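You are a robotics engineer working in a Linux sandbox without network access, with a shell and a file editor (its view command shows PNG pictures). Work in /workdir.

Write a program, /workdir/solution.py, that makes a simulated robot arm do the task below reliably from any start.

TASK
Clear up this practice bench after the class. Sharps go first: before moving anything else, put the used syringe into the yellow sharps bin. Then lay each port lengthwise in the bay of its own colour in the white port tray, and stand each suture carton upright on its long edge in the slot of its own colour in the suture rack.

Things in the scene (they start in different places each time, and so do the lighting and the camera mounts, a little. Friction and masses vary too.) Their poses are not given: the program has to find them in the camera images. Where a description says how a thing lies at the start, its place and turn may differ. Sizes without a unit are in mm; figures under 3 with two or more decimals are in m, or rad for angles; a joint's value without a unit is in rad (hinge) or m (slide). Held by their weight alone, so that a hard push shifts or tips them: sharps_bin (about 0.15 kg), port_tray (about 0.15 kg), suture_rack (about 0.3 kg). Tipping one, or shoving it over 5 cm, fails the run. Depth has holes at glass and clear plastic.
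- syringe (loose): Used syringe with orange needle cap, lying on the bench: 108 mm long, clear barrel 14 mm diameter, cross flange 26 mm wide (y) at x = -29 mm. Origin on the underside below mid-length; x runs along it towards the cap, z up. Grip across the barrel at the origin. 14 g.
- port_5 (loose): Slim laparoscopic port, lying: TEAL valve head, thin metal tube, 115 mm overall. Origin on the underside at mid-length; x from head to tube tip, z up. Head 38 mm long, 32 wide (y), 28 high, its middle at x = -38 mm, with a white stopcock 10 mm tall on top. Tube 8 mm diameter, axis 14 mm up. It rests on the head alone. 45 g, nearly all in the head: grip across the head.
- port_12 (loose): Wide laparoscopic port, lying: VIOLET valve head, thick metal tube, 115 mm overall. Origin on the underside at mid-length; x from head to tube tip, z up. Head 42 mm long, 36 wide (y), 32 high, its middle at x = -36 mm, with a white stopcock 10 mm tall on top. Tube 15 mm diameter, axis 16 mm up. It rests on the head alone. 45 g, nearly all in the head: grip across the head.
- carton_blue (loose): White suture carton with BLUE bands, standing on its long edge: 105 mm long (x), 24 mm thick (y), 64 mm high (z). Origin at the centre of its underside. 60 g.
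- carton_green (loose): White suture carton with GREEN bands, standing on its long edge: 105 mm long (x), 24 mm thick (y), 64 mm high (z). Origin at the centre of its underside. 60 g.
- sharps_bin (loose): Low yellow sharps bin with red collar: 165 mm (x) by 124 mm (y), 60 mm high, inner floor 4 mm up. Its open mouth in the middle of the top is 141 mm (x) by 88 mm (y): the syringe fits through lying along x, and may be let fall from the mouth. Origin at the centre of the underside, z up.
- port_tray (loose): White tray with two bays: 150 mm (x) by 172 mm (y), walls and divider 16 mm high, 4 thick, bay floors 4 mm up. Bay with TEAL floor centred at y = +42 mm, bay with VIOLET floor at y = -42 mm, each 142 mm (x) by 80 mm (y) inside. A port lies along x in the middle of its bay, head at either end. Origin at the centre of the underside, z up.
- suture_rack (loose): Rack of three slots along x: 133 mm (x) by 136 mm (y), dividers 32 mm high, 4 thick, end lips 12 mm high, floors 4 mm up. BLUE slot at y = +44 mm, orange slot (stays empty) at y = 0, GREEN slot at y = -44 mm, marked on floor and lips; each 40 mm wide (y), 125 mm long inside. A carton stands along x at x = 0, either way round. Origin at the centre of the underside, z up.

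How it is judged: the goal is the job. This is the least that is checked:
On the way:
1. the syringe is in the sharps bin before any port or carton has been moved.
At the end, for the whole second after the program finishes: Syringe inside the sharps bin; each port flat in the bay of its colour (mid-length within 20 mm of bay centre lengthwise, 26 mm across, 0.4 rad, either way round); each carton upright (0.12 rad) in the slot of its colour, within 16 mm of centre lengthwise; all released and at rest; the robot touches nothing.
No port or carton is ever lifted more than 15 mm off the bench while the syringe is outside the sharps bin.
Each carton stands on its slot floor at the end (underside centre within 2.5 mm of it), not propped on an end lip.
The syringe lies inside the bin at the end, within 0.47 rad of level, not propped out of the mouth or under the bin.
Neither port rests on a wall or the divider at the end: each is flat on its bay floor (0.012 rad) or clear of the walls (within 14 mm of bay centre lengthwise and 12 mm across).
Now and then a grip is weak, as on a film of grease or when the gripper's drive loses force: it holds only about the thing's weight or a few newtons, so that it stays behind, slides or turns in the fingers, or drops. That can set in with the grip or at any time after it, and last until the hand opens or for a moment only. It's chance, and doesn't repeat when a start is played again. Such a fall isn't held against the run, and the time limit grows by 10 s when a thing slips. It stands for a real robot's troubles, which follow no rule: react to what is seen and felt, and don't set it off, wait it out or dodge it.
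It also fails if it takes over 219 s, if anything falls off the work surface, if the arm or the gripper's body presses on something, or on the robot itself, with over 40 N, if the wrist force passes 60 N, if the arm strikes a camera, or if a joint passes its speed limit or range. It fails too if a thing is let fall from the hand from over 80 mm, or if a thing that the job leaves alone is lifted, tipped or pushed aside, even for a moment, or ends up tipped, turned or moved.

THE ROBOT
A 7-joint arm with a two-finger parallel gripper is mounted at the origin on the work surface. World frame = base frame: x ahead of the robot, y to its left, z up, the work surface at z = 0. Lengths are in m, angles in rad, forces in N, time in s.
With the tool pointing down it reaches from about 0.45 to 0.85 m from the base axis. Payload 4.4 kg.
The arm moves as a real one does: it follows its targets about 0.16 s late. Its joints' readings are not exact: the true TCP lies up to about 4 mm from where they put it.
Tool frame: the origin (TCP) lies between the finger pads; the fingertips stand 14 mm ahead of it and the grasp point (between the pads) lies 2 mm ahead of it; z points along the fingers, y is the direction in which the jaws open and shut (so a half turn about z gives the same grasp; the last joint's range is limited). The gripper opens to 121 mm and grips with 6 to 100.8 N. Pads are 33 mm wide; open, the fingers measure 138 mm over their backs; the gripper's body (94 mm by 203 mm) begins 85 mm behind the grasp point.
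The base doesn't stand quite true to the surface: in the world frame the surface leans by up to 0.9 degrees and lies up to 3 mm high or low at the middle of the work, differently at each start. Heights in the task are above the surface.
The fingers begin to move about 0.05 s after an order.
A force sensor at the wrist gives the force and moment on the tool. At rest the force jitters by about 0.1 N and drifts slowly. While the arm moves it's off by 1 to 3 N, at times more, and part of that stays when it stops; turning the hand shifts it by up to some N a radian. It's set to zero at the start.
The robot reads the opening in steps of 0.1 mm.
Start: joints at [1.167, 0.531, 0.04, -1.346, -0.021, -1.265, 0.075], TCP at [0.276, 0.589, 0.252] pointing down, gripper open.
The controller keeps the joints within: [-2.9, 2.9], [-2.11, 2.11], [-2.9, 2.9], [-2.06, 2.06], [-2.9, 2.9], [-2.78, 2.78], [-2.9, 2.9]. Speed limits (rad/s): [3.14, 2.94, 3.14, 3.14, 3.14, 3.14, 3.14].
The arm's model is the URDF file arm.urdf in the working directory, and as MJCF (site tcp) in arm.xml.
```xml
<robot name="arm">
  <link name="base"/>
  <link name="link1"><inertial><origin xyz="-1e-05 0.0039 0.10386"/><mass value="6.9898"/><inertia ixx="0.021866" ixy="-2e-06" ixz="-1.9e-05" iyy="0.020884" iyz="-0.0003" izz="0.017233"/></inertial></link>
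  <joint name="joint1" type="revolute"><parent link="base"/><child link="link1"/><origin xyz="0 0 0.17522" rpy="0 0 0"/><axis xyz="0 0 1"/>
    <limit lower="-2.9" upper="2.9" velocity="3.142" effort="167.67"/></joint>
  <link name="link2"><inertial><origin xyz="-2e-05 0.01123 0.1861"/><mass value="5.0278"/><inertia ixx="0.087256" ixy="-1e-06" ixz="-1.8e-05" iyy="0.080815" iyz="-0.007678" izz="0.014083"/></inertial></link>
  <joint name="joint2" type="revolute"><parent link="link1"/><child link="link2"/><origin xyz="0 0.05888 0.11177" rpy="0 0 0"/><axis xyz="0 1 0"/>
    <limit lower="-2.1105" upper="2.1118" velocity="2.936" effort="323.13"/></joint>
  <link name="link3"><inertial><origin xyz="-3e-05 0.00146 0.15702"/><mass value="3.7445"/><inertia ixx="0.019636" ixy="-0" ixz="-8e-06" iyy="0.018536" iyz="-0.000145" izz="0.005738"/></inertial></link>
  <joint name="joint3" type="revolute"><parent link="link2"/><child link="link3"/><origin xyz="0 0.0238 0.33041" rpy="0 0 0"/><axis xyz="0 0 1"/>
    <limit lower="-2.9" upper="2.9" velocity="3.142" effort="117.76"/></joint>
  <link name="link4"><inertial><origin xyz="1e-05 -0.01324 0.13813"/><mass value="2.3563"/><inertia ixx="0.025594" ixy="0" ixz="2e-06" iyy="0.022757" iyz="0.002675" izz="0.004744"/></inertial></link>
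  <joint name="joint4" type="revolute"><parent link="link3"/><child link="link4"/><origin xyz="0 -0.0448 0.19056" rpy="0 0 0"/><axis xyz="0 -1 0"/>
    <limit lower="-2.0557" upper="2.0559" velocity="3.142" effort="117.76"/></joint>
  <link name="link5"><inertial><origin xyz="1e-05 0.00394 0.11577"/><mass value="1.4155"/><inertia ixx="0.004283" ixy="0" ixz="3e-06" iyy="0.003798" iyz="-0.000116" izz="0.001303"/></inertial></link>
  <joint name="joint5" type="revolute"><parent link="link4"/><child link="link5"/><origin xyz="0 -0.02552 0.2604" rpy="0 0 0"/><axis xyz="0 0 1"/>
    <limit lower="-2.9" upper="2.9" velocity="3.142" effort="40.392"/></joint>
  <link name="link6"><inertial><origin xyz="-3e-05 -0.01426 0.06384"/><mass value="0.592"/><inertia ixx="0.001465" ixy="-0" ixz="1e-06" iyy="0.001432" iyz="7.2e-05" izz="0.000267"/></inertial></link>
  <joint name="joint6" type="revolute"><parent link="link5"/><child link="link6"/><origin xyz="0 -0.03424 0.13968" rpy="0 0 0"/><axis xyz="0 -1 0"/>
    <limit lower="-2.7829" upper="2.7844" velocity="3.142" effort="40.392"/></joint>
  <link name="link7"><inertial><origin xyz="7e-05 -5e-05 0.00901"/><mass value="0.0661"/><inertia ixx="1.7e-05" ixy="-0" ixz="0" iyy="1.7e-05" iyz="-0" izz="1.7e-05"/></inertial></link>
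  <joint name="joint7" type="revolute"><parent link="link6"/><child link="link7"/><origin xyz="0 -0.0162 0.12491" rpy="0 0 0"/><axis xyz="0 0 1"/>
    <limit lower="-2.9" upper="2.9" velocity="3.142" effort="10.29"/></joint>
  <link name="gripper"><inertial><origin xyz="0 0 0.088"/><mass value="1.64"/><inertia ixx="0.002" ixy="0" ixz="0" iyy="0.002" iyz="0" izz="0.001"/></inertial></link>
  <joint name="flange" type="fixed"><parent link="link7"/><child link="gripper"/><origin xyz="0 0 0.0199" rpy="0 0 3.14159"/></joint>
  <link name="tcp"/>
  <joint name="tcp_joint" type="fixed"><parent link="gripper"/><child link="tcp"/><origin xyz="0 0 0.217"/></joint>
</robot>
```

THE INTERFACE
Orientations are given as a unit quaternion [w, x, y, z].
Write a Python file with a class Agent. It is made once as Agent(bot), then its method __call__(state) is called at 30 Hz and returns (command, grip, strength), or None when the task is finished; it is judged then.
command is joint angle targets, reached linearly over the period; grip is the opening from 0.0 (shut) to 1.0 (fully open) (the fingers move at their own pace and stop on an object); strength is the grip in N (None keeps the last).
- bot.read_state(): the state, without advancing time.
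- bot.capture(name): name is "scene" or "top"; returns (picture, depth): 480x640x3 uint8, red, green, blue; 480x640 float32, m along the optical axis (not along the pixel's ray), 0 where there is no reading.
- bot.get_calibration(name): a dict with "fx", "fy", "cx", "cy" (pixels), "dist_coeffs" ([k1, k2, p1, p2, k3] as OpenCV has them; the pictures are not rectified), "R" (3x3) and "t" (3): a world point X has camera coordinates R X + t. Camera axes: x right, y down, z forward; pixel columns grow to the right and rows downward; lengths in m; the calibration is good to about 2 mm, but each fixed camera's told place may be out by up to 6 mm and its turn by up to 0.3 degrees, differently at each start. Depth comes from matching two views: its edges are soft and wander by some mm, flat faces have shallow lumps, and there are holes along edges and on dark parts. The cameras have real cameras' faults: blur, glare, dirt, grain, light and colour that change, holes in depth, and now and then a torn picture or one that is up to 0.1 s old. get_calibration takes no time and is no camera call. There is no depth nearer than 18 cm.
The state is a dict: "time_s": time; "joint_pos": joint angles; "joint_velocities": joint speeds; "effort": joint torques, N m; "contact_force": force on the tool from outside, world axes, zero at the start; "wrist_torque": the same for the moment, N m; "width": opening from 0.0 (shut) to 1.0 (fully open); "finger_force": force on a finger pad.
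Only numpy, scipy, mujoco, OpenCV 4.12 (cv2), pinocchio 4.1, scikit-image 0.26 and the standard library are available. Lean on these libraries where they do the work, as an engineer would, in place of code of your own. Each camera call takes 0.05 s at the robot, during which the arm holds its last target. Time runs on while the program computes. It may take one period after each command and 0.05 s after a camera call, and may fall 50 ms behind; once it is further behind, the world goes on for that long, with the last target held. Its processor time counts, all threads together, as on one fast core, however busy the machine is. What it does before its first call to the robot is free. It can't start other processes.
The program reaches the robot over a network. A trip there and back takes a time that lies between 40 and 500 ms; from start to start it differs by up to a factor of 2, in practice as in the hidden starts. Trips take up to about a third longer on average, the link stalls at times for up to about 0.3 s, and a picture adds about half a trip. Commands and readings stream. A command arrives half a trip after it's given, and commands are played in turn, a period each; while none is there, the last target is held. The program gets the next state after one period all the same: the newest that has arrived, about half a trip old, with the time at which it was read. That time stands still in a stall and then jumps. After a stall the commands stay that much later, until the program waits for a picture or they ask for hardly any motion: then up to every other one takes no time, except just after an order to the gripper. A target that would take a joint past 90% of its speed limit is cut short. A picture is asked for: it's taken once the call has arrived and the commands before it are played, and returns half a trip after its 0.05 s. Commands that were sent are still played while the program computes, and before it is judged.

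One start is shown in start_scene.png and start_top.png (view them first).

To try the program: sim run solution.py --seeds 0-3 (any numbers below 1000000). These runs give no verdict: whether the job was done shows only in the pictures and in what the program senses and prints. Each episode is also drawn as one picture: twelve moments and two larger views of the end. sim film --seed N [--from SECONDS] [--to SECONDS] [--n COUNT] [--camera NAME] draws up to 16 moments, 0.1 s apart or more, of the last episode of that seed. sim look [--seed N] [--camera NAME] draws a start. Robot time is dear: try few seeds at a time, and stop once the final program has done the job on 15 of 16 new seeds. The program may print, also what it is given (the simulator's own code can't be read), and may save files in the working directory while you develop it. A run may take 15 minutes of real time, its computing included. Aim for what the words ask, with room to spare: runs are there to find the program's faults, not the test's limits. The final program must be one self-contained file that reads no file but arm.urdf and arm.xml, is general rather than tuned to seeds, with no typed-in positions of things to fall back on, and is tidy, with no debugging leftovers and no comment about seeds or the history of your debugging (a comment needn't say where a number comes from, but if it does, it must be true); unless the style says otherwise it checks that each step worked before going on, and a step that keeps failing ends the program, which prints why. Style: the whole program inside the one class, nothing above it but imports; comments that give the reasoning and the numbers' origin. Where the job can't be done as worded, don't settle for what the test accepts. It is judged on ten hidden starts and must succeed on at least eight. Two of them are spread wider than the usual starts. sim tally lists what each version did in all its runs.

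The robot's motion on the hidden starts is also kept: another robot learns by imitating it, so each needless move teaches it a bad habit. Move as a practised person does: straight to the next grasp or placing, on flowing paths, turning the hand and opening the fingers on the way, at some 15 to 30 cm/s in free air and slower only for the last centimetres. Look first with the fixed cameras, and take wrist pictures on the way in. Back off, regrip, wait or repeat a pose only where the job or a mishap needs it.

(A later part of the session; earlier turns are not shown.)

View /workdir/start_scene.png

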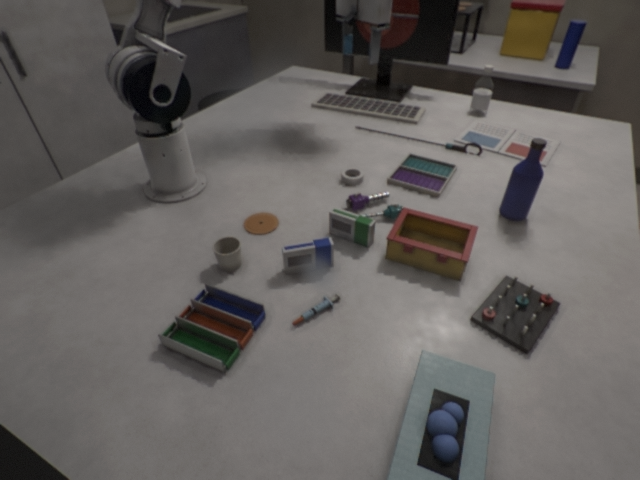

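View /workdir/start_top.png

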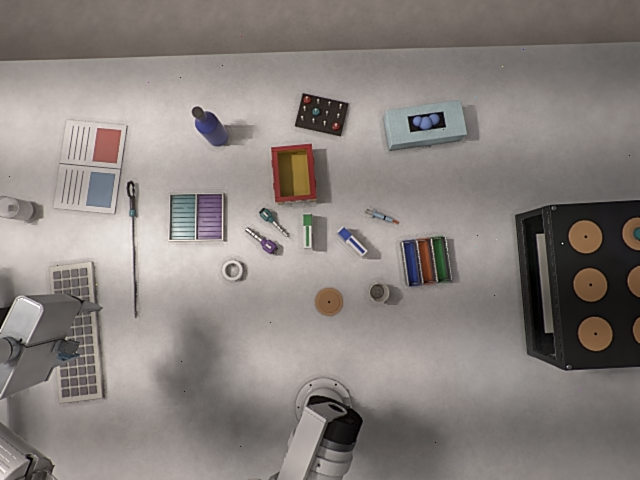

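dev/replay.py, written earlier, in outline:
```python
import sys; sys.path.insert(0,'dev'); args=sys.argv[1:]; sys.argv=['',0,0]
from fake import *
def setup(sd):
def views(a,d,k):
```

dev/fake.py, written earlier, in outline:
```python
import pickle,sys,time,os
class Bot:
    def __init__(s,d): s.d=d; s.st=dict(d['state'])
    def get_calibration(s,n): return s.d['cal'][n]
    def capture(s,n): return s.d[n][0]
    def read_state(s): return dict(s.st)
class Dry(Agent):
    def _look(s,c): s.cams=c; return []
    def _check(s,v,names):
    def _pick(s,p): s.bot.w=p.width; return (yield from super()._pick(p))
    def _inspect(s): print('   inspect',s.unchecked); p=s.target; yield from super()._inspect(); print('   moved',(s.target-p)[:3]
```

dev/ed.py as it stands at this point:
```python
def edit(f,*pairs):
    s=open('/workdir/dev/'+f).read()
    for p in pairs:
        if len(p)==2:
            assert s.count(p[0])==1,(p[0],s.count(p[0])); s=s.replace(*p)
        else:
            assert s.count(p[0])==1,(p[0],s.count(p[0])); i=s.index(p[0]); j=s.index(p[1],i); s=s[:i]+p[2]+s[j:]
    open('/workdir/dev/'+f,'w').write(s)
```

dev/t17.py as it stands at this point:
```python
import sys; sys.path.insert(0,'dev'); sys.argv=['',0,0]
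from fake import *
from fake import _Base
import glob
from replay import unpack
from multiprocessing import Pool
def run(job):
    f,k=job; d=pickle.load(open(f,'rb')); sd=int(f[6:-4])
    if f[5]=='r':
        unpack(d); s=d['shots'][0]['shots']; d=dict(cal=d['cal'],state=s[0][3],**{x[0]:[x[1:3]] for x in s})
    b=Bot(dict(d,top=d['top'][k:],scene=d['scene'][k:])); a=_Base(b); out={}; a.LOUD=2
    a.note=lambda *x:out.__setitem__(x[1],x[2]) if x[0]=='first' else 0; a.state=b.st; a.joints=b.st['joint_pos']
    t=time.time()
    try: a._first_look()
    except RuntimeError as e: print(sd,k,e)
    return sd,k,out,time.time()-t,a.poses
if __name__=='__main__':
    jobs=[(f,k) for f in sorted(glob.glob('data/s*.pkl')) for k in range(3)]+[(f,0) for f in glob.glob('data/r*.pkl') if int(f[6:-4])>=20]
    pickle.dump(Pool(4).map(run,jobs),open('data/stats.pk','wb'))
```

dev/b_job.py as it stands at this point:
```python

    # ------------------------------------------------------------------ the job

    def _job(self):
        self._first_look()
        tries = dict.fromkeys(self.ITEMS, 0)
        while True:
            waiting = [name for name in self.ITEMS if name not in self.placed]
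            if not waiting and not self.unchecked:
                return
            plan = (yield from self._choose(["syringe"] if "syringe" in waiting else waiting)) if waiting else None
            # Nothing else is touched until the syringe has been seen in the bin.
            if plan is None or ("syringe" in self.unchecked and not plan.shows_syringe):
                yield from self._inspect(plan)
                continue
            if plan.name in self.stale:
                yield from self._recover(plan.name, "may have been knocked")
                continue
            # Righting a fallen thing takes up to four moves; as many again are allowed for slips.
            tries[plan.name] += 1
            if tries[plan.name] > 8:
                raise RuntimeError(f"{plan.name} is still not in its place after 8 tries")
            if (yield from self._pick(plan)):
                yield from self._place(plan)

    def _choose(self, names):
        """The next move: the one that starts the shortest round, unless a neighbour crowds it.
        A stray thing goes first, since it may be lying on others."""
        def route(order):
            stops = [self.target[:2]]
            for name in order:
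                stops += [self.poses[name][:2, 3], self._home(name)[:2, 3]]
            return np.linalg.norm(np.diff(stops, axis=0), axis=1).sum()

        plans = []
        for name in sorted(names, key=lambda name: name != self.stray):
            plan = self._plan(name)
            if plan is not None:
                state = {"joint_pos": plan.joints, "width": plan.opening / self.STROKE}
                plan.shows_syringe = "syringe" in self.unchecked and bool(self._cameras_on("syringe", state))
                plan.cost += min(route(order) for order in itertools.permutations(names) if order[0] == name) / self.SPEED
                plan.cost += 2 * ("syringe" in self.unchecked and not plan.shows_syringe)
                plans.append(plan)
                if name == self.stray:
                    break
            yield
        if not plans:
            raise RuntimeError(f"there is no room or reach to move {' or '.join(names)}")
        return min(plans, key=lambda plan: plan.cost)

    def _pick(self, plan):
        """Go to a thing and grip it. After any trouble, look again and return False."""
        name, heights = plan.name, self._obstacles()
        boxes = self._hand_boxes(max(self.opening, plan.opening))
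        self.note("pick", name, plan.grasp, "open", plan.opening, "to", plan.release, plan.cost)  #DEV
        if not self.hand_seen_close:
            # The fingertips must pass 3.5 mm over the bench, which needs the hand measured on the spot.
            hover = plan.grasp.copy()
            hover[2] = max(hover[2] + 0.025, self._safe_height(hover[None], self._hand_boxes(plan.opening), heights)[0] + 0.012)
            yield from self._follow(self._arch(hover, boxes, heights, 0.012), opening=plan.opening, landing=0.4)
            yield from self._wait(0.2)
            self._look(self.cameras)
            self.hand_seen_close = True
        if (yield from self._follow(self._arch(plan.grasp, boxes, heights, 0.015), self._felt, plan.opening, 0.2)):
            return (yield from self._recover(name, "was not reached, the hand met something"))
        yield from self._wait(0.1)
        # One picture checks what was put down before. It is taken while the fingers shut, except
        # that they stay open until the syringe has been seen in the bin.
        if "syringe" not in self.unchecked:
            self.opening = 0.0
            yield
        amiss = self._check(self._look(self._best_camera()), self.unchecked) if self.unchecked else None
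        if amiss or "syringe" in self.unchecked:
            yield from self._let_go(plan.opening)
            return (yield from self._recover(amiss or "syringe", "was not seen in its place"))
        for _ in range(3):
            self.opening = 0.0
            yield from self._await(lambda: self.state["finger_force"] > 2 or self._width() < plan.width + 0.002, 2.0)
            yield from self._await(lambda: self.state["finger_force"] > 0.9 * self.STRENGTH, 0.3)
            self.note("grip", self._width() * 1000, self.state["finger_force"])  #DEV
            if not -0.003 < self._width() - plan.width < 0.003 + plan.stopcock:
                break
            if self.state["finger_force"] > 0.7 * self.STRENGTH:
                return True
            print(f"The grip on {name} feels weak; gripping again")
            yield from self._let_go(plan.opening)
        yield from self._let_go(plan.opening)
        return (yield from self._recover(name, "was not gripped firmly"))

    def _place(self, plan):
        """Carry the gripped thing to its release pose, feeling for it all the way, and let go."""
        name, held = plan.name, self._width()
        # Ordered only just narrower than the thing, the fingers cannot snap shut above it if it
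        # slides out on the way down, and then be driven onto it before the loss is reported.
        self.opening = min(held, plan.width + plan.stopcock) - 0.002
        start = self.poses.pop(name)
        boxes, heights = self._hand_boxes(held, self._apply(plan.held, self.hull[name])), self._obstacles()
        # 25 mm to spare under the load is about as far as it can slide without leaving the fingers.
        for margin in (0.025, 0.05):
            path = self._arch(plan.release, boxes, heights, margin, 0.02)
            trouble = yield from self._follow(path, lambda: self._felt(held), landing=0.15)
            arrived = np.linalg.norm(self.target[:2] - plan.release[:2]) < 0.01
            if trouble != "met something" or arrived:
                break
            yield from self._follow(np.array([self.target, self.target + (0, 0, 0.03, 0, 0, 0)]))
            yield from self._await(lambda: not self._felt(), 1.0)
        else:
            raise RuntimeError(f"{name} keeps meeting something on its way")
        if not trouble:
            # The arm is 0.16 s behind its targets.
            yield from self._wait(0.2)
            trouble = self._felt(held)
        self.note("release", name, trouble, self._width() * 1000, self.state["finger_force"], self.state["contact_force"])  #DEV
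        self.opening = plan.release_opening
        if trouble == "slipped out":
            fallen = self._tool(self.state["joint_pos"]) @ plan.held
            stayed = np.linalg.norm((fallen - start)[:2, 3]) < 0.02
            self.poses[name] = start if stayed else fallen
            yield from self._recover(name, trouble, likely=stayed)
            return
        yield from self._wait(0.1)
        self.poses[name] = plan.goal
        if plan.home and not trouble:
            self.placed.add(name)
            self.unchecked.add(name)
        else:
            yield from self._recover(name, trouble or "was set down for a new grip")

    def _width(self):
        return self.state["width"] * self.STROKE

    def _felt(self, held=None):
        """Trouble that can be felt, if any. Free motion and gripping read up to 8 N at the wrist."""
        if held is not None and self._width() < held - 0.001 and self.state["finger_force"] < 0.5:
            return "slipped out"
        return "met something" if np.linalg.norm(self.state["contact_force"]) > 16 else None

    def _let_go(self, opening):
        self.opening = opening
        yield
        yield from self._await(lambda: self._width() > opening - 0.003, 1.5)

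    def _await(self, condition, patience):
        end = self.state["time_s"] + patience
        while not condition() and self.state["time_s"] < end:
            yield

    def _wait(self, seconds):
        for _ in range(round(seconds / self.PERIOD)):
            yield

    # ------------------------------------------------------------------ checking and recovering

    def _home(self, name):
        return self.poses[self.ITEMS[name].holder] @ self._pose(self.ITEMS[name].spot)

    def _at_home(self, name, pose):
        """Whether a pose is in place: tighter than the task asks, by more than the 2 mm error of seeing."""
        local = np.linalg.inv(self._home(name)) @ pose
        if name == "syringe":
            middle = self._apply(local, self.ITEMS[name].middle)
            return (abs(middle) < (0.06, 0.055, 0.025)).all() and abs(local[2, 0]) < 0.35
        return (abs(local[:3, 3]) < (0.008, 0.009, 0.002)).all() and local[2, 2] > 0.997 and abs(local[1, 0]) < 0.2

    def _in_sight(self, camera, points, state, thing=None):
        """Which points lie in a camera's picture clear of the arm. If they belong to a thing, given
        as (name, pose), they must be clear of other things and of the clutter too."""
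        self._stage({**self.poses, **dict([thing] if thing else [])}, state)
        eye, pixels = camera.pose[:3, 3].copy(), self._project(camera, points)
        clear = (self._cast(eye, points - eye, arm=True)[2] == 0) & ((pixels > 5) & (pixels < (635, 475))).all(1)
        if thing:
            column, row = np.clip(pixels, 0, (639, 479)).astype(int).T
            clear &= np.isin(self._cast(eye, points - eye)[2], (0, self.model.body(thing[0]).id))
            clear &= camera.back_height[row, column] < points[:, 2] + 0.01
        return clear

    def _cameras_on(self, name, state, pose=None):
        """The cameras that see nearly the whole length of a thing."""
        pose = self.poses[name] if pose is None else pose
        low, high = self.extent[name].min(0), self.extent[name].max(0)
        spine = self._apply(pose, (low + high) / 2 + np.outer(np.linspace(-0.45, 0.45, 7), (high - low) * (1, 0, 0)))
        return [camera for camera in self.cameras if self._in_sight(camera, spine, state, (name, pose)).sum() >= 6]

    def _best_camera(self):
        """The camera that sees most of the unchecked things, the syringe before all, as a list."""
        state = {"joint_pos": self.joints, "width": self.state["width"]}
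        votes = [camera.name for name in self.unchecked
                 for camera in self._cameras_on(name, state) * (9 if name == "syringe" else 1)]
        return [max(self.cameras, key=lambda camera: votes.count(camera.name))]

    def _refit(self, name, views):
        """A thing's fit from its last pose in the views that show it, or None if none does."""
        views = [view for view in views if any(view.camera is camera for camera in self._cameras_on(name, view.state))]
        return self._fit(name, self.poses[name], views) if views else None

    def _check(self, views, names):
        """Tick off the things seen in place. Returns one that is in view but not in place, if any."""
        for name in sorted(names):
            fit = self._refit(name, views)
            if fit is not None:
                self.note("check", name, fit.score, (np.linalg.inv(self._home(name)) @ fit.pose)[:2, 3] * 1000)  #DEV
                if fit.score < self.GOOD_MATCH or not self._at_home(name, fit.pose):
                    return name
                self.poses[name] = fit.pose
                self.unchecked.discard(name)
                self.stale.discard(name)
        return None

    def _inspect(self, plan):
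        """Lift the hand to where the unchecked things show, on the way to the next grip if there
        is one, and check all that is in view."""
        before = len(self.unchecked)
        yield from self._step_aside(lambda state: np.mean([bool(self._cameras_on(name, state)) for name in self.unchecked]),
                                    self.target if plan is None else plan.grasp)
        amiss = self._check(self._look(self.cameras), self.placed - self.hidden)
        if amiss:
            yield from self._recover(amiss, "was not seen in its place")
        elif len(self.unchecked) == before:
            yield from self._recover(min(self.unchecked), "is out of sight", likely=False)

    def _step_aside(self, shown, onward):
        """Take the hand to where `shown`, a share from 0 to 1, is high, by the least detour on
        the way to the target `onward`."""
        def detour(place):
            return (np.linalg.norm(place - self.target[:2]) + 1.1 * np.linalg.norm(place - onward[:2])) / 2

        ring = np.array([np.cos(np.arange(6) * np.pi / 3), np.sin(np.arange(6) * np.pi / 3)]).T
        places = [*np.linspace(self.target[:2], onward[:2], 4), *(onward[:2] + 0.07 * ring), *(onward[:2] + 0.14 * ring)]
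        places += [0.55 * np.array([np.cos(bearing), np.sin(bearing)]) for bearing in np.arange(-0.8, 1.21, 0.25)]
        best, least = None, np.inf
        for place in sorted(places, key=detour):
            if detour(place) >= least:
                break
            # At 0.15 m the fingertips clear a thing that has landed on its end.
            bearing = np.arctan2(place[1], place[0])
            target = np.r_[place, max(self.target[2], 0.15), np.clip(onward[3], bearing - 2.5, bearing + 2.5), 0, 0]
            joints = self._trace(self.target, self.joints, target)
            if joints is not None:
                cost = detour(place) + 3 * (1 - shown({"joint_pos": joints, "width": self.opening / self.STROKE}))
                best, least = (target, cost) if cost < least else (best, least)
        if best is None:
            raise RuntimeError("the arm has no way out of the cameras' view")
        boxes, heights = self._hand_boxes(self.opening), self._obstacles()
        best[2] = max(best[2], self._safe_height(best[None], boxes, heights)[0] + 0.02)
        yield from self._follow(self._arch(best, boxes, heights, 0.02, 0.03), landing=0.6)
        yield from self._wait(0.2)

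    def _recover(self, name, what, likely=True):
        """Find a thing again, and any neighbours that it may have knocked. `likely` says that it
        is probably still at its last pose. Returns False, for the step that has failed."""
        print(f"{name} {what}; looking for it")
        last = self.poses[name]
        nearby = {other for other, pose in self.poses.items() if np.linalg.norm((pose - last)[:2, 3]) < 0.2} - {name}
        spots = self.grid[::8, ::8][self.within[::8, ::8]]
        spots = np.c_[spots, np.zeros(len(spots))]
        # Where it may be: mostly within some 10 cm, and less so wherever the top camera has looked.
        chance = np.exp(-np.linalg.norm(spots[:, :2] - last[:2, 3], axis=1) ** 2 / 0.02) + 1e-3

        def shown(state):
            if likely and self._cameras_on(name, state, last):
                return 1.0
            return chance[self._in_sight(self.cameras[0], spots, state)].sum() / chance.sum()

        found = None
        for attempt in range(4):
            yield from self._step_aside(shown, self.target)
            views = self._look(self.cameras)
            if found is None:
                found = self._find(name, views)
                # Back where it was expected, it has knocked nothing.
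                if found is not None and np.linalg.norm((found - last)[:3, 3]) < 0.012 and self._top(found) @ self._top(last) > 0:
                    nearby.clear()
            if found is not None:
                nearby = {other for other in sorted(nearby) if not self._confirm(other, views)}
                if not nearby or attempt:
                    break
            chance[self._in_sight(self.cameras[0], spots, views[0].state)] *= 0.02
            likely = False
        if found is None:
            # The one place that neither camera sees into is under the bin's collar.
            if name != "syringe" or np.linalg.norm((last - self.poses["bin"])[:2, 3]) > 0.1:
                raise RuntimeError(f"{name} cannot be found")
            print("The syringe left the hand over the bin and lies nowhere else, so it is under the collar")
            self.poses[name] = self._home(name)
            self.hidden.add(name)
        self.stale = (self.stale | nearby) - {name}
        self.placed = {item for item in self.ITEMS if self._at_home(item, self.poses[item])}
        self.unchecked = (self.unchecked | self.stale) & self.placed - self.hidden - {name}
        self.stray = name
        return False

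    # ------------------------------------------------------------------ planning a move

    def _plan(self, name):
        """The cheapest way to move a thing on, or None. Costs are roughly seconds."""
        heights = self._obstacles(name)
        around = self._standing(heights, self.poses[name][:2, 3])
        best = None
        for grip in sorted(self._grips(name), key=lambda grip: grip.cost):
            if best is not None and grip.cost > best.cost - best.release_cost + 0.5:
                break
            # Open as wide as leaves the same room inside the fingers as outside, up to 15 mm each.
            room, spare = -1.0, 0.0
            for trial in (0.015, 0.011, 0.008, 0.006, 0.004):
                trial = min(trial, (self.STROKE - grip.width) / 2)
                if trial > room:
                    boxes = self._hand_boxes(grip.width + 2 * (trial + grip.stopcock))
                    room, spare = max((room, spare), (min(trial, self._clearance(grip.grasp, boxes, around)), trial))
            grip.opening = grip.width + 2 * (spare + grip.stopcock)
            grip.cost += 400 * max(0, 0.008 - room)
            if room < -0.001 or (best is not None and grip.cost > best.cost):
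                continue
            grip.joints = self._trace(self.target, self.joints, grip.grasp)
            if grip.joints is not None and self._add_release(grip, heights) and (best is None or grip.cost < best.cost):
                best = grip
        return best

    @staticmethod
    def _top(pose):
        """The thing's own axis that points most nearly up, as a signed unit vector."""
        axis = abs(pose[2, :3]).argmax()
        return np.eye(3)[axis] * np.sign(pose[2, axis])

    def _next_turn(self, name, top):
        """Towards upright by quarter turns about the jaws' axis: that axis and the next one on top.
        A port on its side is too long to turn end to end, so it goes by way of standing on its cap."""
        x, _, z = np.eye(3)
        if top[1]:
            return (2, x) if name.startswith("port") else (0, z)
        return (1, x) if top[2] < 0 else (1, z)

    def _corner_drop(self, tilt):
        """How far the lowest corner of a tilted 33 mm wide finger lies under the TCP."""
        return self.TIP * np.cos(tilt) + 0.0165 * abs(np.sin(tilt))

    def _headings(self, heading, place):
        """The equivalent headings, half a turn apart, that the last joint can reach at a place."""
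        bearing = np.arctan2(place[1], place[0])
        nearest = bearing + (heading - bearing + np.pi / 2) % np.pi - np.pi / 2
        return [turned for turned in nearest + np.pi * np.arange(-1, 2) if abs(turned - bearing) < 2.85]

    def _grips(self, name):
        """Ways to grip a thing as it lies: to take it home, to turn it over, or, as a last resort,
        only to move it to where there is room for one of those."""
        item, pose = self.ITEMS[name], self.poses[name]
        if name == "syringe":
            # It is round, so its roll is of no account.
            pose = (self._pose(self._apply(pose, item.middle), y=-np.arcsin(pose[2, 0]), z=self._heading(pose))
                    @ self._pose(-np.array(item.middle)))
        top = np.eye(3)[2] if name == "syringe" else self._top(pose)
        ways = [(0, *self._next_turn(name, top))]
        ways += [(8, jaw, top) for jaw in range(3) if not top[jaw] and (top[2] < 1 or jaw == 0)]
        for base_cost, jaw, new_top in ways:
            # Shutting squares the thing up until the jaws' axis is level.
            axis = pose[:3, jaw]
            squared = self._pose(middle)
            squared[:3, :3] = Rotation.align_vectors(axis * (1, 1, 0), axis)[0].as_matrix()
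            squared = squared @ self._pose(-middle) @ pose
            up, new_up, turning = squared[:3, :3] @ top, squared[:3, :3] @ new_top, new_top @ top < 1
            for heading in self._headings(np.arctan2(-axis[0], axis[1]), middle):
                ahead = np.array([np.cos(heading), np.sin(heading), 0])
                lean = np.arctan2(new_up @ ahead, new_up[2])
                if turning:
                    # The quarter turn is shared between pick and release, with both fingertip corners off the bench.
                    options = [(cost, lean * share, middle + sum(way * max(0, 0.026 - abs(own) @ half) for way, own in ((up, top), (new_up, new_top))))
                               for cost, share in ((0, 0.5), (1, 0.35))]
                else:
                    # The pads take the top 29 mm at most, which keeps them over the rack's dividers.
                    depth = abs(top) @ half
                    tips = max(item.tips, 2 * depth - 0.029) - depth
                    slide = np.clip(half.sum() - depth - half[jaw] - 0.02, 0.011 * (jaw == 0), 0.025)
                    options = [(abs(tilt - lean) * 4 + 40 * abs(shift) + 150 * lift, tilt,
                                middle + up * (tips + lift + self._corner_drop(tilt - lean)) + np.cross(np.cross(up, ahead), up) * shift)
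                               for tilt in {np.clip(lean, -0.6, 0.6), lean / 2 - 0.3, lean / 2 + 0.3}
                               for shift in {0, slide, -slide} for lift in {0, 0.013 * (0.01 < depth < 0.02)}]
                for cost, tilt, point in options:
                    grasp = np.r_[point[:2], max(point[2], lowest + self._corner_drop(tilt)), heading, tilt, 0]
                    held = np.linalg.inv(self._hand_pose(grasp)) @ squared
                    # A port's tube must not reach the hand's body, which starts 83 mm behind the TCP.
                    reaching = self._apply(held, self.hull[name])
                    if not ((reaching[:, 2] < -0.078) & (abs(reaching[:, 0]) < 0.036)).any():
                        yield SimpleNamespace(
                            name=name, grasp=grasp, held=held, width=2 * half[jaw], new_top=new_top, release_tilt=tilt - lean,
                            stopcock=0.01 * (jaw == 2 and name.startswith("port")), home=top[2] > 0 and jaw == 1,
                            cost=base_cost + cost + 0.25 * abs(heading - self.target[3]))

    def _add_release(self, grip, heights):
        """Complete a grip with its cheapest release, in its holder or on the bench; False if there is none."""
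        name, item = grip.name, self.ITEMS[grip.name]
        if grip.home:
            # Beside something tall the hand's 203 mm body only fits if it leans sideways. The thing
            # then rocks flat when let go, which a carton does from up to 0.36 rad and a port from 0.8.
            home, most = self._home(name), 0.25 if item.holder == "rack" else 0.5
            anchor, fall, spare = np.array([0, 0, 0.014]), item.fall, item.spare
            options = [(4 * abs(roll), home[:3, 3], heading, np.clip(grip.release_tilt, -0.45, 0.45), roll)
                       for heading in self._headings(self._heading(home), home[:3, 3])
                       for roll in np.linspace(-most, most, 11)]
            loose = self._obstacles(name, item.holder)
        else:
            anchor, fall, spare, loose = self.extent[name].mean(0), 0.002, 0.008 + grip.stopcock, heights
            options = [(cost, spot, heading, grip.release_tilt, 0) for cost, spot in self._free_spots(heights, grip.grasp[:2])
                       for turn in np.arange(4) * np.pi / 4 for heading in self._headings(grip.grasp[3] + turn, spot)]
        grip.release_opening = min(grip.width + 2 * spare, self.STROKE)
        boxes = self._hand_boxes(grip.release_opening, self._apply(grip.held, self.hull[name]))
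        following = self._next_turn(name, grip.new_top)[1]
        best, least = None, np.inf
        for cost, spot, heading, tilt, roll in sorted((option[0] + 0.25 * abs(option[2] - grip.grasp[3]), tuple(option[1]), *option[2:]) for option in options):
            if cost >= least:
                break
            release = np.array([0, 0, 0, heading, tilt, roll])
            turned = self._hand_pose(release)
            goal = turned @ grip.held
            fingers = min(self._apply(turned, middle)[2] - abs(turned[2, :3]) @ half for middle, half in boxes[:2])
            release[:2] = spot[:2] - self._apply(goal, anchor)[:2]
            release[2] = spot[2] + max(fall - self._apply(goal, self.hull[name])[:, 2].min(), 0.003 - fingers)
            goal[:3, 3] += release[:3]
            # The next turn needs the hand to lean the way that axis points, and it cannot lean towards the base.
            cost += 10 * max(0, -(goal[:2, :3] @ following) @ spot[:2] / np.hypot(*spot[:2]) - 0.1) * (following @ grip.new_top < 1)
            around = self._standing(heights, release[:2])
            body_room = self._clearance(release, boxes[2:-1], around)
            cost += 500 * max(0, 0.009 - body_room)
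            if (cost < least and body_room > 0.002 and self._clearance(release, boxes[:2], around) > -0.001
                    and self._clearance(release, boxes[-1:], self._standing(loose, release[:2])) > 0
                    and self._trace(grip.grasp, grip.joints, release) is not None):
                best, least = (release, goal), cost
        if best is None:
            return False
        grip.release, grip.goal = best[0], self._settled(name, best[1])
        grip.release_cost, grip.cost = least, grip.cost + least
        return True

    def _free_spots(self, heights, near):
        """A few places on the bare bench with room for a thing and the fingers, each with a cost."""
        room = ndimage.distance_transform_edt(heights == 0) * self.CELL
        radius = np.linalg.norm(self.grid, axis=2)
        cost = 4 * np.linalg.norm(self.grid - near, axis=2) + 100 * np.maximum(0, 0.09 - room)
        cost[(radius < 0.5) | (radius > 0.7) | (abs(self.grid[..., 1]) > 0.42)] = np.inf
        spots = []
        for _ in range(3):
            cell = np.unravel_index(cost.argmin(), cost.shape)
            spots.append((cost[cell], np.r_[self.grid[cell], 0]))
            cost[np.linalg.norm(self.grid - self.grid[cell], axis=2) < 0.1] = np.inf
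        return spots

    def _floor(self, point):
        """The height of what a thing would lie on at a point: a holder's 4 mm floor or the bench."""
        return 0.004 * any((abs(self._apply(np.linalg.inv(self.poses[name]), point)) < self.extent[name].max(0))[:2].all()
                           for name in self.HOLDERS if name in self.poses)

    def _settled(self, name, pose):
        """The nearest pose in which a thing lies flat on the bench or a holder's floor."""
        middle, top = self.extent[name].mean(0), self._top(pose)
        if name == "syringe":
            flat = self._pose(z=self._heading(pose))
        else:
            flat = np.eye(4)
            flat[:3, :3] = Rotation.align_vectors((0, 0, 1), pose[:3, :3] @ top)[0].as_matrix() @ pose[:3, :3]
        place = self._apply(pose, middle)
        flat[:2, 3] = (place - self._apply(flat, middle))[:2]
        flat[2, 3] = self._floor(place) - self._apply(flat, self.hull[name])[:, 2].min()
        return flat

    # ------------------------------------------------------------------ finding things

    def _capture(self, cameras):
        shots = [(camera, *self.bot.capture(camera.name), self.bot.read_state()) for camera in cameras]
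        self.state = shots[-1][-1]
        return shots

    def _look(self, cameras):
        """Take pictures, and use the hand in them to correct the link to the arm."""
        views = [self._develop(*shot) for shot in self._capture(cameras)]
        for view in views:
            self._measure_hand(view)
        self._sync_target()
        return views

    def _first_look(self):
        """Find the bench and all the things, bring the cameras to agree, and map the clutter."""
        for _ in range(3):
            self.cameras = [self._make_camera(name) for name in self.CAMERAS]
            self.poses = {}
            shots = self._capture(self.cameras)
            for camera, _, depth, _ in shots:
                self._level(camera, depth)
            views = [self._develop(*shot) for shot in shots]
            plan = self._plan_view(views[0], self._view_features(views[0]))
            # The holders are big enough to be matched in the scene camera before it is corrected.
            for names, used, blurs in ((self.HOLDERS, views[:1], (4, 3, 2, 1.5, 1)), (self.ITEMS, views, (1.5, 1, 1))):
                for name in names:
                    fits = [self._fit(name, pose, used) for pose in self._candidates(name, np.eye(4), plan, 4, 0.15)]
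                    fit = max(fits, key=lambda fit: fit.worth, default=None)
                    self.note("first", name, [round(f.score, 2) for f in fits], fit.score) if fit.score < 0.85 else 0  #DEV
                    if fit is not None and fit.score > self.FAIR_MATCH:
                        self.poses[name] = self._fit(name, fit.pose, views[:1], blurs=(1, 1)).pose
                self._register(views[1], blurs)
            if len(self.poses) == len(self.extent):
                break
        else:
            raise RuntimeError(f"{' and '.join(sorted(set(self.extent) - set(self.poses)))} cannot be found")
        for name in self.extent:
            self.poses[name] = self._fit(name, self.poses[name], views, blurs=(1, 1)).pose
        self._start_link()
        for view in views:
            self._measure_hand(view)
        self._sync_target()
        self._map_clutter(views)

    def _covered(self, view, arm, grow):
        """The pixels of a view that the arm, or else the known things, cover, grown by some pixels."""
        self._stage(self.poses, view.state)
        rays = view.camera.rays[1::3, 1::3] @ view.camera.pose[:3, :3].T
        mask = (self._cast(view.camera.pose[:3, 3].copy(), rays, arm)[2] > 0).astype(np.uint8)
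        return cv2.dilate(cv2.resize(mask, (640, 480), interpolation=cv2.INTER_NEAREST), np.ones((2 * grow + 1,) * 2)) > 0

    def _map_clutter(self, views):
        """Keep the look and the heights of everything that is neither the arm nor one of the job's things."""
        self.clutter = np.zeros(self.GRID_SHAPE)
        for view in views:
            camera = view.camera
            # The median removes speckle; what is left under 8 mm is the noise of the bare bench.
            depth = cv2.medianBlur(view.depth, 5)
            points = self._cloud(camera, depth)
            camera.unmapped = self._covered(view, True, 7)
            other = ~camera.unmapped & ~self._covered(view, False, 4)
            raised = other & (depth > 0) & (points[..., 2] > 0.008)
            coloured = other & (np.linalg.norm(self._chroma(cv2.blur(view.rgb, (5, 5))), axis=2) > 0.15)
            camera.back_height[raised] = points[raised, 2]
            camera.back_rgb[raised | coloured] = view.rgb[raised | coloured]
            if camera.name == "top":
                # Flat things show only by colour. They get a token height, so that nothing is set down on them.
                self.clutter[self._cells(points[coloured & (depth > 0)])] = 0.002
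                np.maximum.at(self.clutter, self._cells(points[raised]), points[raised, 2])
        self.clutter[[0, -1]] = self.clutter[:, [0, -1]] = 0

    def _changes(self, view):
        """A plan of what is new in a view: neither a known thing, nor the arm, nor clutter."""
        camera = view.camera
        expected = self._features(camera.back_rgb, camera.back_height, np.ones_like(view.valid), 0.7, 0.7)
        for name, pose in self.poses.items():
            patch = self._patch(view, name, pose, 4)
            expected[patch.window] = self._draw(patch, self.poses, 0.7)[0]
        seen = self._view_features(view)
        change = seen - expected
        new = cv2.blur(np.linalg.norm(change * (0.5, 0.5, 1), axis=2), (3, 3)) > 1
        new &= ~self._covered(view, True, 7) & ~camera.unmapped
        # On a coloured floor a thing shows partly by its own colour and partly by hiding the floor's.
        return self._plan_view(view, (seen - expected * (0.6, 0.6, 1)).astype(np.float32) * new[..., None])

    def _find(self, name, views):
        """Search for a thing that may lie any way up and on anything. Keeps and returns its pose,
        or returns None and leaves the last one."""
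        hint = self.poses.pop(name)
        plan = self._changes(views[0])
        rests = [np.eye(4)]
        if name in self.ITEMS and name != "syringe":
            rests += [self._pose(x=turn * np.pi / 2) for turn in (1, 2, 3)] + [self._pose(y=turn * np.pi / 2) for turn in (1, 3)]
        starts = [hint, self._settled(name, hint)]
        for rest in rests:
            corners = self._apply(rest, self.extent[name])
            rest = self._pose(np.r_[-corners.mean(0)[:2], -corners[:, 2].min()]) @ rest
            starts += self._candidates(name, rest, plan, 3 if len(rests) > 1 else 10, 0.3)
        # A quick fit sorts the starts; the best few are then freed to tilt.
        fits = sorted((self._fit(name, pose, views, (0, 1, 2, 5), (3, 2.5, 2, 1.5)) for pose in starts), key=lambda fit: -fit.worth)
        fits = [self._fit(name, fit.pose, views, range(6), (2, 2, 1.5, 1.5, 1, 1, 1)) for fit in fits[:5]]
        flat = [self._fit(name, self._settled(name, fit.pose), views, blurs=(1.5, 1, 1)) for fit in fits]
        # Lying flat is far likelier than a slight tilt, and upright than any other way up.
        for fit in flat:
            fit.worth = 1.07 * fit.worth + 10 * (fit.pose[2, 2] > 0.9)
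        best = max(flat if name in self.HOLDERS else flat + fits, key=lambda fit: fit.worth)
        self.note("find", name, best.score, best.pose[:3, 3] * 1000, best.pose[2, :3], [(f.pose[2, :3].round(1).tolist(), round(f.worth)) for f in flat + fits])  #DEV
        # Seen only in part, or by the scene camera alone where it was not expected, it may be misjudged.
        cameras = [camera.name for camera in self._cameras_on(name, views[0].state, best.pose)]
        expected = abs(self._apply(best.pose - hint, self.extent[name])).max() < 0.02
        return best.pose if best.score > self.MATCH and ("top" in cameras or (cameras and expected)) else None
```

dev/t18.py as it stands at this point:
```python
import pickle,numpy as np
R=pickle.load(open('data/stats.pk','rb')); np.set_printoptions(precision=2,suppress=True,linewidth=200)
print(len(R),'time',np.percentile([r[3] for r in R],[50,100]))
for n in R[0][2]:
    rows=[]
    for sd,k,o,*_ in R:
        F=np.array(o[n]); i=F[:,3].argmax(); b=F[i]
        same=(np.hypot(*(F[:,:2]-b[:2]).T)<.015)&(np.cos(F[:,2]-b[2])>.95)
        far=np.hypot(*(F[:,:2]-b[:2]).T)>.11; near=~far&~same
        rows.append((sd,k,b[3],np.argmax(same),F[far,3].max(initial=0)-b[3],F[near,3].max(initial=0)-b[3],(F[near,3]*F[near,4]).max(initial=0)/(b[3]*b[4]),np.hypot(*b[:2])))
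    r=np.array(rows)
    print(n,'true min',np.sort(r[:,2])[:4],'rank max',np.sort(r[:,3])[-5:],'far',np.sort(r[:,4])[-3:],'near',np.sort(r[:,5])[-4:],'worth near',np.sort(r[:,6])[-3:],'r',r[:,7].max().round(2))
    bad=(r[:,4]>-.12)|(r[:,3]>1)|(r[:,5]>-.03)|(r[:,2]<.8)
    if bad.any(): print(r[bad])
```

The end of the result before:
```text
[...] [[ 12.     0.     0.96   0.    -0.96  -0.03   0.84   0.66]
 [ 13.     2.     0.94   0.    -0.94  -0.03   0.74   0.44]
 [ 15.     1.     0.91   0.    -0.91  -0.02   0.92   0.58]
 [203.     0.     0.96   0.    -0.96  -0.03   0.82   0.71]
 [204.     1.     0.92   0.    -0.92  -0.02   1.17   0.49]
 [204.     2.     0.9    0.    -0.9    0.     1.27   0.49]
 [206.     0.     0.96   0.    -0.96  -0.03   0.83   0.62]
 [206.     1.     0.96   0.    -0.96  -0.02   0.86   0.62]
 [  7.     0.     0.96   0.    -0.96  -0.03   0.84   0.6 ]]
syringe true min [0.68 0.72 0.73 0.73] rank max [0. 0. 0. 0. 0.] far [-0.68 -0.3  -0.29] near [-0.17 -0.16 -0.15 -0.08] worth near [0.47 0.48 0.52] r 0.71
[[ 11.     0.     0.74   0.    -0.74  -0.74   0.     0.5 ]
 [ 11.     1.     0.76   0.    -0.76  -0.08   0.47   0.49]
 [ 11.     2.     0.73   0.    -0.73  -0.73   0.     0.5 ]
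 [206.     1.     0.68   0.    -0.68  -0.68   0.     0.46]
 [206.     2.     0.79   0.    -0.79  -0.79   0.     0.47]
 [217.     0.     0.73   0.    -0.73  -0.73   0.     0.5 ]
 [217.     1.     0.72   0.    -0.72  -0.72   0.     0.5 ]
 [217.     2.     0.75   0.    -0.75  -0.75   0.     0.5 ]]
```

```bash
cd /workdir && cat > dev/t20.py <<'E'
import sys; sys.path.insert(0,'dev')
from replay import *
from fake import _Base
ims=[]
for sd,k,n in((11,0,'syringe'),(206,1,'syringe'),(217,1,'syringe'),(204,2,'port_5'),(15,1,'port_5'),(204,0,'port_12')):
    d=pickle.load(open(f'data/s{sd}.pkl','rb')); b=Bot(dict(d,top=d['top'][k:],scene=d['scene'][k:])); a=_Base(b); a.note=lambda *x:0; a.state=b.st; a.joints=b.st['joint_pos']; a._first_look()
    V=[a._develop(*s) for s in a._capture(a.cameras)]; ims.append(show(a,V,n,a.poses[n]))
    print(sd,n,[(round(f.score,2),((f.pose-a.poses[n])[:2,3]*1000).round(1)) for f in [a._fit(n,a.poses[n],v) for v in(V[:1],V[1:],V)]])
cv2.imwrite('pics/v.png',np.hstack(ims))
E
python dev/t20.py
```

View /workdir/pics/v.png

```text
11 syringe [(0.91, array([0.4, 2.3])), (0.53, array([-0.2, -5.9])), (0.74, array([0.2, 1.1]))]
206 syringe [(0.96, array([2.1, 0.1])), (0.73, array([-3.4,  3.5])), (0.86, array([-0. ,  0.6]))]
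217 syringe [(0.95, array([1.4, 0.4])), (0.68, array([-4.3, -0.1])), (0.77, array([-3. , -0.3]))]
204 port_5 [(0.9, array([-0.2,  3. ])), (0.91, array([ 0.2, -0.4])), (0.91, array([0.2, 1.2]))]
15 port_5 [(0.97, array([-1.2, -0.8])), (0.93, array([ 1.2, -0.7])), (0.95, array([ 0.5, -0.4]))]
204 port_12 [(0.94, array([0.4, 0.5])), (0.97, array([-0.4, -0.9])), (0.97, array([-0.1,  0.1]))]
```

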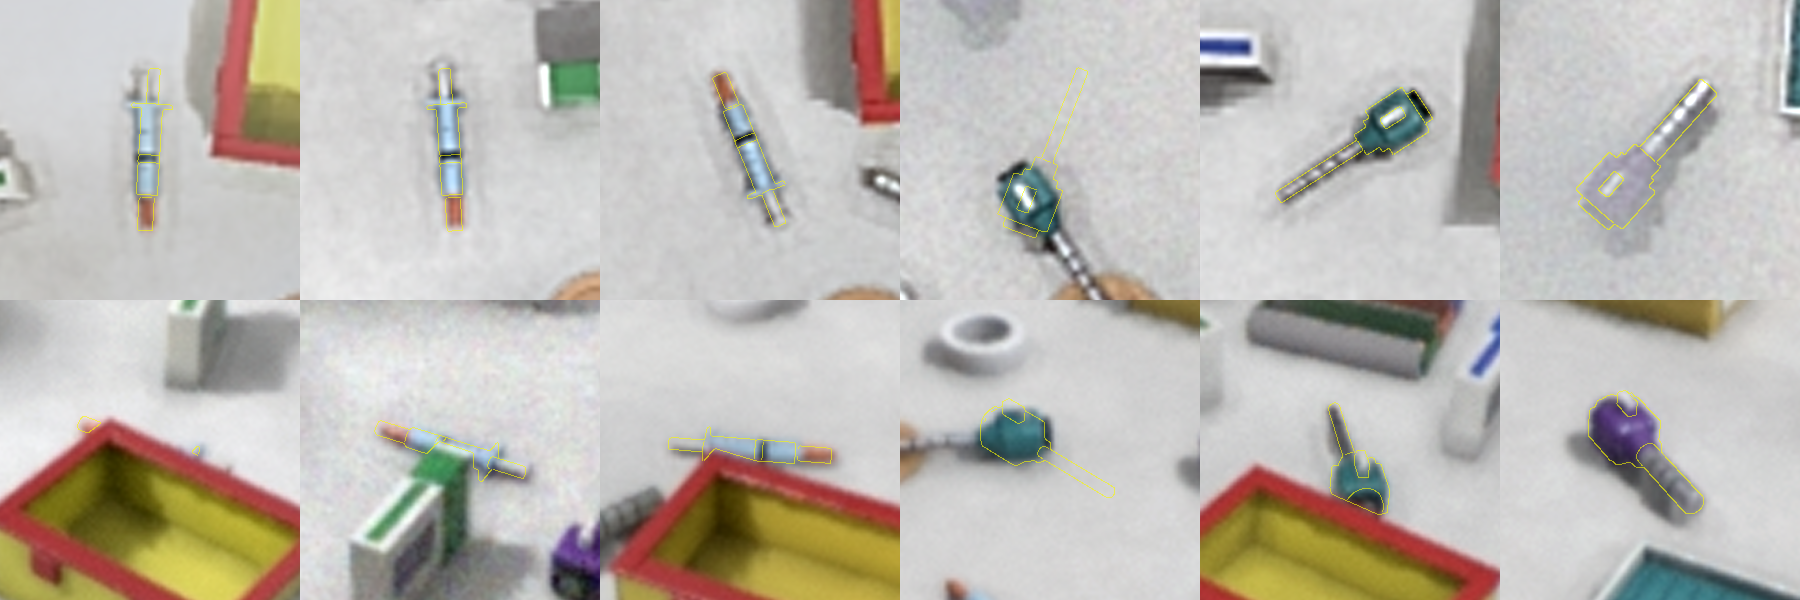

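```bash
cd /workdir && python - <<'E'
import sys; sys.path.insert(0,'dev')
from ed import edit
edit('b_job.py',
('''    def _cameras_on(self''','''    def _best_camera''','''    def _spine(self, name, pose):
        """Seven points along a thing's length."""
        low, high = self.extent[name].min(0), self.extent[name].max(0)
        return self._apply(pose, (low + high) / 2 + np.outer(np.linspace(-0.45, 0.45, 7), (high - low) * (1, 0, 0)))

    def _cameras_on(self, name, state, pose=None):
        """The cameras that see nearly the whole length of a thing."""
        pose = self.poses[name] if pose is None else pose
        spine = self._spine(name, pose)
        return [camera for camera in self.cameras if self._in_sight(camera, spine, state, (name, pose)).sum() >= 6]

'''),
('''            views = [self._develop(*shot) for shot in shots]
            # The holders''','''        self._start_link()''','''            top, scene = views = [self._develop(*shot) for shot in shots]
            # The holders are big enough to be matched in the scene camera before it is corrected.
            for names, blurs in ((self.HOLDERS, (4, 3, 2, 1.5, 1)), (self.ITEMS, (1.5, 1, 1))):
                # Tallest first: each thing found is one look-alike less for the smaller ones.
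                for name in sorted(names, key=lambda name: -self.extent[name][:, 2].max()):
                    self._spot(name, top)
                self._register(scene, blurs)
            if len(self.poses) == len(self.extent):
                break
        else:
            raise RuntimeError(f"{' and '.join(sorted(set(self.extent) - set(self.poses)))} cannot be found")
        for name, pose in self.poses.items():
            # Close behind something tall the scene camera's depth is smeared, and would spoil the fit.
            if self._fit(name, pose, [scene], blurs=(1,)).score > self.GOOD_MATCH:
                self.poses[name] = self._fit(name, pose, views, blurs=(1, 1)).pose
'''),
('''    def _spot(self''','''    def _covered(self''','''    def _spot(self, name, top):
        """Search the top view for a thing as it lies at the start, and keep its pose if it is found."""
        def rating(fit):
            # A port's head matches nearly as well whichever way its thin tube is drawn, so it also
            # counts whether something stands on the bench all along the length.
            column, row = np.clip(self._project(top.camera, self._spine(name, fit.pose)), 0, (639, 479)).astype(int).T
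            return fit.score * np.clip(top.height[row, column], 0.001, 0.004).mean()

        ruled_out = self._covered(top, False, 2)
        if name == "syringe" or name.startswith("port"):
            # What is raised or dark all over a 70 mm disc (23 pixels) is no port or syringe,
            # though parts of it, like the peg board's rings, may look like one.
            taken = ((top.height > 0.005) | (top.rgb.mean(2) < 0.5)) & ~ruled_out
            disc = cv2.getStructuringElement(cv2.MORPH_ELLIPSE, (23, 23))
            ruled_out |= cv2.morphologyEx(taken.astype(np.uint8), cv2.MORPH_OPEN, disc) > 0
        plan = self._plan_view(top, self._view_features(top) * ~ruled_out[..., None])
        fits = [self._fit(name, pose, [top]) for pose in self._candidates(name, np.eye(4), plan, 5, 0.2)]
        fit = max(fits, key=rating, default=None)
        self.note("first", name, [(*f.pose[:2, 3].round(3).tolist(), round(float(self._heading(f.pose)), 2), round(rating(f) / .004, 2), round(f.explained), round(f.score, 2)) for f in fits]) if fit.score < getattr(self, 'LOUD', 0.85) else 0  #DEV
        if fit is not None and fit.score > self.FAIR_MATCH:
            self.poses[name] = self._fit(name, fit.pose, [top], blurs=(1, 1)).pose

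'''))
E
cp data/stats.pk data/stats0.pk; sed -i "s/    if bad.any()/    if bad.any() and n!='bin'/; s/(F\[near,3\]\*F\[near,4\]).max(initial=0)\/(b\[3\]\*b\[4\])/b[5]/; s/'worth near',np.sort(r\[:,6\])\[-3:\]/'score',np.sort(r[:,6])[:3]/" dev/t18.py; cat >> dev/t18.py <<'E'
R0={(r[0],r[1]):r for r in pickle.load(open('data/stats0.pk','rb'))}
for r in R:
    for n,p in r[4].items():
        q=R0[r[:2]][4][n]; d=np.linalg.norm((p-q)[:2,3]); h=abs(np.arcsin((np.linalg.inv(p)@q)[1,0]))
        if d>.0025 or h>.05: print(r[:2],n,round(d*1e3,1),round(h,2))
E
python dev/t17.py; python dev/t18.py
```

```text
122 time [1.29 1.65]
bin true min [0.6  0.61 0.62 0.64] rank max [4. 4. 4. 4. 4.] far [-0.62 -0.61 -0.6 ] near [0. 0. 0. 0.] score [0.81 0.83 0.83] r 0.73
rack true min [0.57 0.59 0.66 0.66] rank max [0. 0. 0. 0. 0.] far [-0.66 -0.59 -0.57] near [-0.04 -0.04 -0.03 -0.01] score [0.86 0.9  0.9 ] r 0.73
[[  0.     1.     0.74   0.    -0.74  -0.74   0.9    0.65]
 [ 10.     1.     0.66   0.    -0.66  -0.12   0.93   0.66]
 [103.     0.     0.72   0.    -0.72  -0.28   0.91   0.69]
 [103.     1.     0.67   0.    -0.67  -0.67   0.91   0.69]
 [103.     2.     0.57   0.    -0.57  -0.11   0.91   0.69]
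 [ 11.     0.     0.7    0.    -0.7   -0.3    0.95   0.66]
 [ 11.     2.     0.73   0.    -0.73  -0.1    0.95   0.66]
 [ 12.     0.     0.79   0.    -0.79  -0.79   0.96   0.63]
 [ 13.     2.     0.75   0.    -0.75  -0.21   0.95   0.72]
 [ 15.     2.     0.76   0.    -0.76  -0.76   0.95   0.59]
 [201.     0.     0.7    0.    -0.7   -0.23   0.96   0.72]
 [201.     1.     0.68   0.    -0.68  -0.08   0.96   0.72]
 [204.     0.     0.75   0.    -0.75  -0.75   0.95   0.69]
 [204.     1.     0.66   0.    -0.66  -0.66   0.92   0.7 ]
 [205.     0.     0.75   0.    -0.75  -0.25   0.96   0.59]
 [205.     2.     0.66   0.    -0.66  -0.04   0.94   0.59]
 [207.     0.     0.75   0.    -0.75  -0.75   0.92   0.67]
 [207.     2.     0.77   0.    -0.77  -0.17   0.94   0.68]
 [208.     1.     0.74   0.    -0.74  -0.15   0.95   0.71]
 [208.     2.     0.71   0.    -0.71  -0.03   0.94   0.71]
 [209.     1.     0.71   0.    -0.71  -0.71   0.94   0.66]
 [209.     2.     0.59   0.    -0.59  -0.24   0.96   0.66]
 [210.     1.     0.71   0.    -0.71  -0.71   0.94   0.69]
 [210.     2.     0.78   0.    -0.78  -0.78   0.95   0.69]
 [211.     0.     0.73   0.    -0.73  -0.27   0.95   0.6 ]
 [211.     1.     0.77   0.    -0.77  -0.01   0.95   0.6 ]
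 [211.     2.     0.72   0.    -0.72  -0.16   0.94   0.6 ]
 [212.     1.     0.73   0.    -0.73  -0.73   0.96   0.63]
 [212.     2.     0.76   0.    -0.76  -0.76   0.97   0.63]
 [213.     2.     0.77   0.    -0.77  -0.77   0.9    0.6 ]
 [215.     2.     0.77   0.    -0.77  -0.29   0.95   0.68]
 [217.     1.     0.72   0.    -0.72  -0.04   0.9    0.65]
 [218.     0.     0.76   0.    -0.76  -0.76   0.92   0.68]
 [218.     2.     0.75   0.    -0.75  -0.75   0.94   0.68]
 [219.     0.     0.78   0.    -0.78  -0.78   0.96   0.61]
 [  3.     0.     0.79   0.    -0.79  -0.79   0.9    0.66]
 [  3.     1.     0.74   0.    -0.74  -0.74   0.9    0.66]
 [  3.     2.     0.75   0.    -0.75  -0.75   0.93   0.66]
 [  4.     0.     0.7    0.    -0.7   -0.1    0.92   0.63]
 [  5.     0.     0.79   0.    -0.79  -0.79   0.93   0.71]
 [  7.     2.     0.78   0.    -0.78  -0.25   0.97   0.64]
 [ 32.     0.     0.79   0.    -0.79  -0.18   0.91   0.66]
 [ 33.     0.     0.74   0.    -0.74  -0.74   0.92   0.56]
 [ 21.     0.     0.78   0.    -0.78  -0.78   0.92   0.69]]
tray true min [0.78 0.78 0.79 0.8 ] rank max [0. 0. 0. 0. 0.] far [-0.79 -0.78 -0.78] near [-0.8  -0.79 -0.78 -0.78] score [0.87 0.87 0.88] r 0.72
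[[103.     2.     0.78   0.    -0.78  -0.78   0.94   0.67]
 [202.     0.     0.78   0.    -0.78  -0.78   0.92   0.61]
 [210.     1.     0.79   0.    -0.79  -0.79   0.9    0.71]]
carton_blue true min [0.97 0.98 0.98 0.98] rank max [0. 0. 0. 0. 0.] far [-0.22 -0.21 -0.21] near [-0.06 -0.06 -0.06 -0.05] score [0.97 0.98 0.98] r 0.72
carton_green true min [0.95 0.95 0.96 0.96] rank max [0. 0. 0. 0. 0.] far [-0.96 -0.95 -0.95] near [-0.07 -0.07 -0.06 -0.06] score [0.95 0.95 0.96] r 0.71
port_12 true min [0.92 0.92 0.92 0.93] rank max [0. 0. 0. 0. 0.] far [-0.92 -0.92 -0.92] near [-0.15 -0.15 -0.15 -0.08] score [0.92 0.92 0.92] r 0.71
port_5 true min [0.66 0.76 0.79 0.79] rank max [0. 1. 1. 1. 2.] far [-0.47 -0.41 -0.34] near [-0.09 -0.08 -0.05 -0.04] score [0.82 0.85 0.86] r 0.71
[[202.     1.     0.79   0.    -0.79  -0.08   0.96   0.69]
 [205.     0.     0.66   0.    -0.66  -0.05   0.97   0.52]
 [205.     1.     0.79   2.    -0.79  -0.04   0.88   0.49]
 [218.     2.     0.76   0.    -0.76  -0.1    0.95   0.63]]
syringe true min [0.58 0.6  0.62 0.62] rank max [0. 0. 0. 0. 0.] far [-0.62 -0.07 -0.01] near [-0.13 -0.08 -0.07 -0.04] score [0.76 0.85 0.85] r 0.71
[[  1.     2.     0.78   0.    -0.78  -0.78   0.93   0.47]
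 [ 10.     0.     0.7    0.    -0.7   -0.7    0.9    0.44]
 [ 10.     1.     0.79   0.    -0.79  -0.79   0.93   0.44]
 [ 11.     2.     0.72   0.    -0.72  -0.72   0.94   0.5 ]
 [ 12.     0.     0.62   0.    -0.62  -0.62   0.89   0.63]
 [ 13.     2.     0.75   0.    -0.75  -0.13   0.9    0.49]
 [ 15.     2.     0.79   0.    -0.79  -0.79   0.95   0.66]
 [  2.     1.     0.72   0.    -0.72  -0.72   0.92   0.48]
 [200.     1.     0.78   0.    -0.78  -0.07   0.88   0.7 ]
 [200.     2.     0.68   0.    -0.68  -0.68   0.87   0.7 ]
 [203.     0.     0.65   0.    -0.65  -0.65   0.95   0.63]
 [203.     2.     0.76   0.    -0.76  -0.76   0.92   0.63]
 [204.     0.     0.6    0.    -0.01  -0.6    0.86   0.52]
 [207.     0.     0.79   0.    -0.79  -0.79   0.9    0.6 ]
 [208.     2.     0.7    0.    -0.7   -0.7    0.9    0.58]
 [209.     1.     0.77   0.    -0.77  -0.77   0.89   0.43]
 [211.     1.     0.76   0.    -0.76  -0.76   0.91   0.43]
 [211.     2.     0.79   0.    -0.79  -0.25   0.88   0.43]
 [213.     0.     0.62   0.    -0.62  -0.62   0.86   0.53]
 [213.     1.     0.62   0.    -0.62  -0.62   0.85   0.53]
 [213.     2.     0.58   0.    -0.07  -0.58   0.76   0.53]
 [214.     2.     0.76   0.    -0.76  -0.18   0.93   0.69]
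 [215.     0.     0.69   0.    -0.69  -0.24   0.88   0.63]
 [  3.     0.     0.69   0.    -0.69  -0.69   0.92   0.59]
 [  3.     1.     0.78   0.    -0.78  -0.78   0.93   0.59]
 [  3.     2.     0.78   0.    -0.78  -0.78   0.92   0.59]
 [  5.     1.     0.75   0.    -0.75  -0.24   0.89   0.58]
 [ 34.     0.     0.77   0.    -0.77  -0.77   0.93   0.57]
 [100.     0.     0.69   0.    -0.69  -0.69   0.85   0.55]
 [ 30.     0.     0.74   0.    -0.74  -0.74   0.89   0.65]
 [ 23.     0.     0.73   0.    -0.73  -0.73   0.93   0.57]
 [ 21.     0.     0.65   0.    -0.65  -0.65   0.92   0.53]]
(0, 2) bin 6.6 0.0
(0, 2) rack 3.2 0.01
(103, 0) bin 4.6 0.0
(103, 1) bin 5.8 0.0
(11, 0) syringe 2.3 0.07
(11, 1) syringe 2.8 0.07
(14, 1) bin 3.6 0.01
(200, 0) bin 3.2 0.0
(200, 1) bin 2.7 0.0
(204, 0) bin 3.4 0.0
(204, 0) port_5 66.0 0.14
(204, 1) bin 4.1 0.0
(204, 1) port_5 66.6 0.25
(204, 2) bin 5.0 0.0
(204, 2) port_5 61.5 0.93
(205, 1) port_5 47.7 1.5
(207, 1) bin 7.7 0.0
(210, 0) bin 2.9 0.0
(212, 1) bin 2.9 0.0
(3, 1) bin 4.2 0.01
(9, 0) bin 2.6 0.0
```

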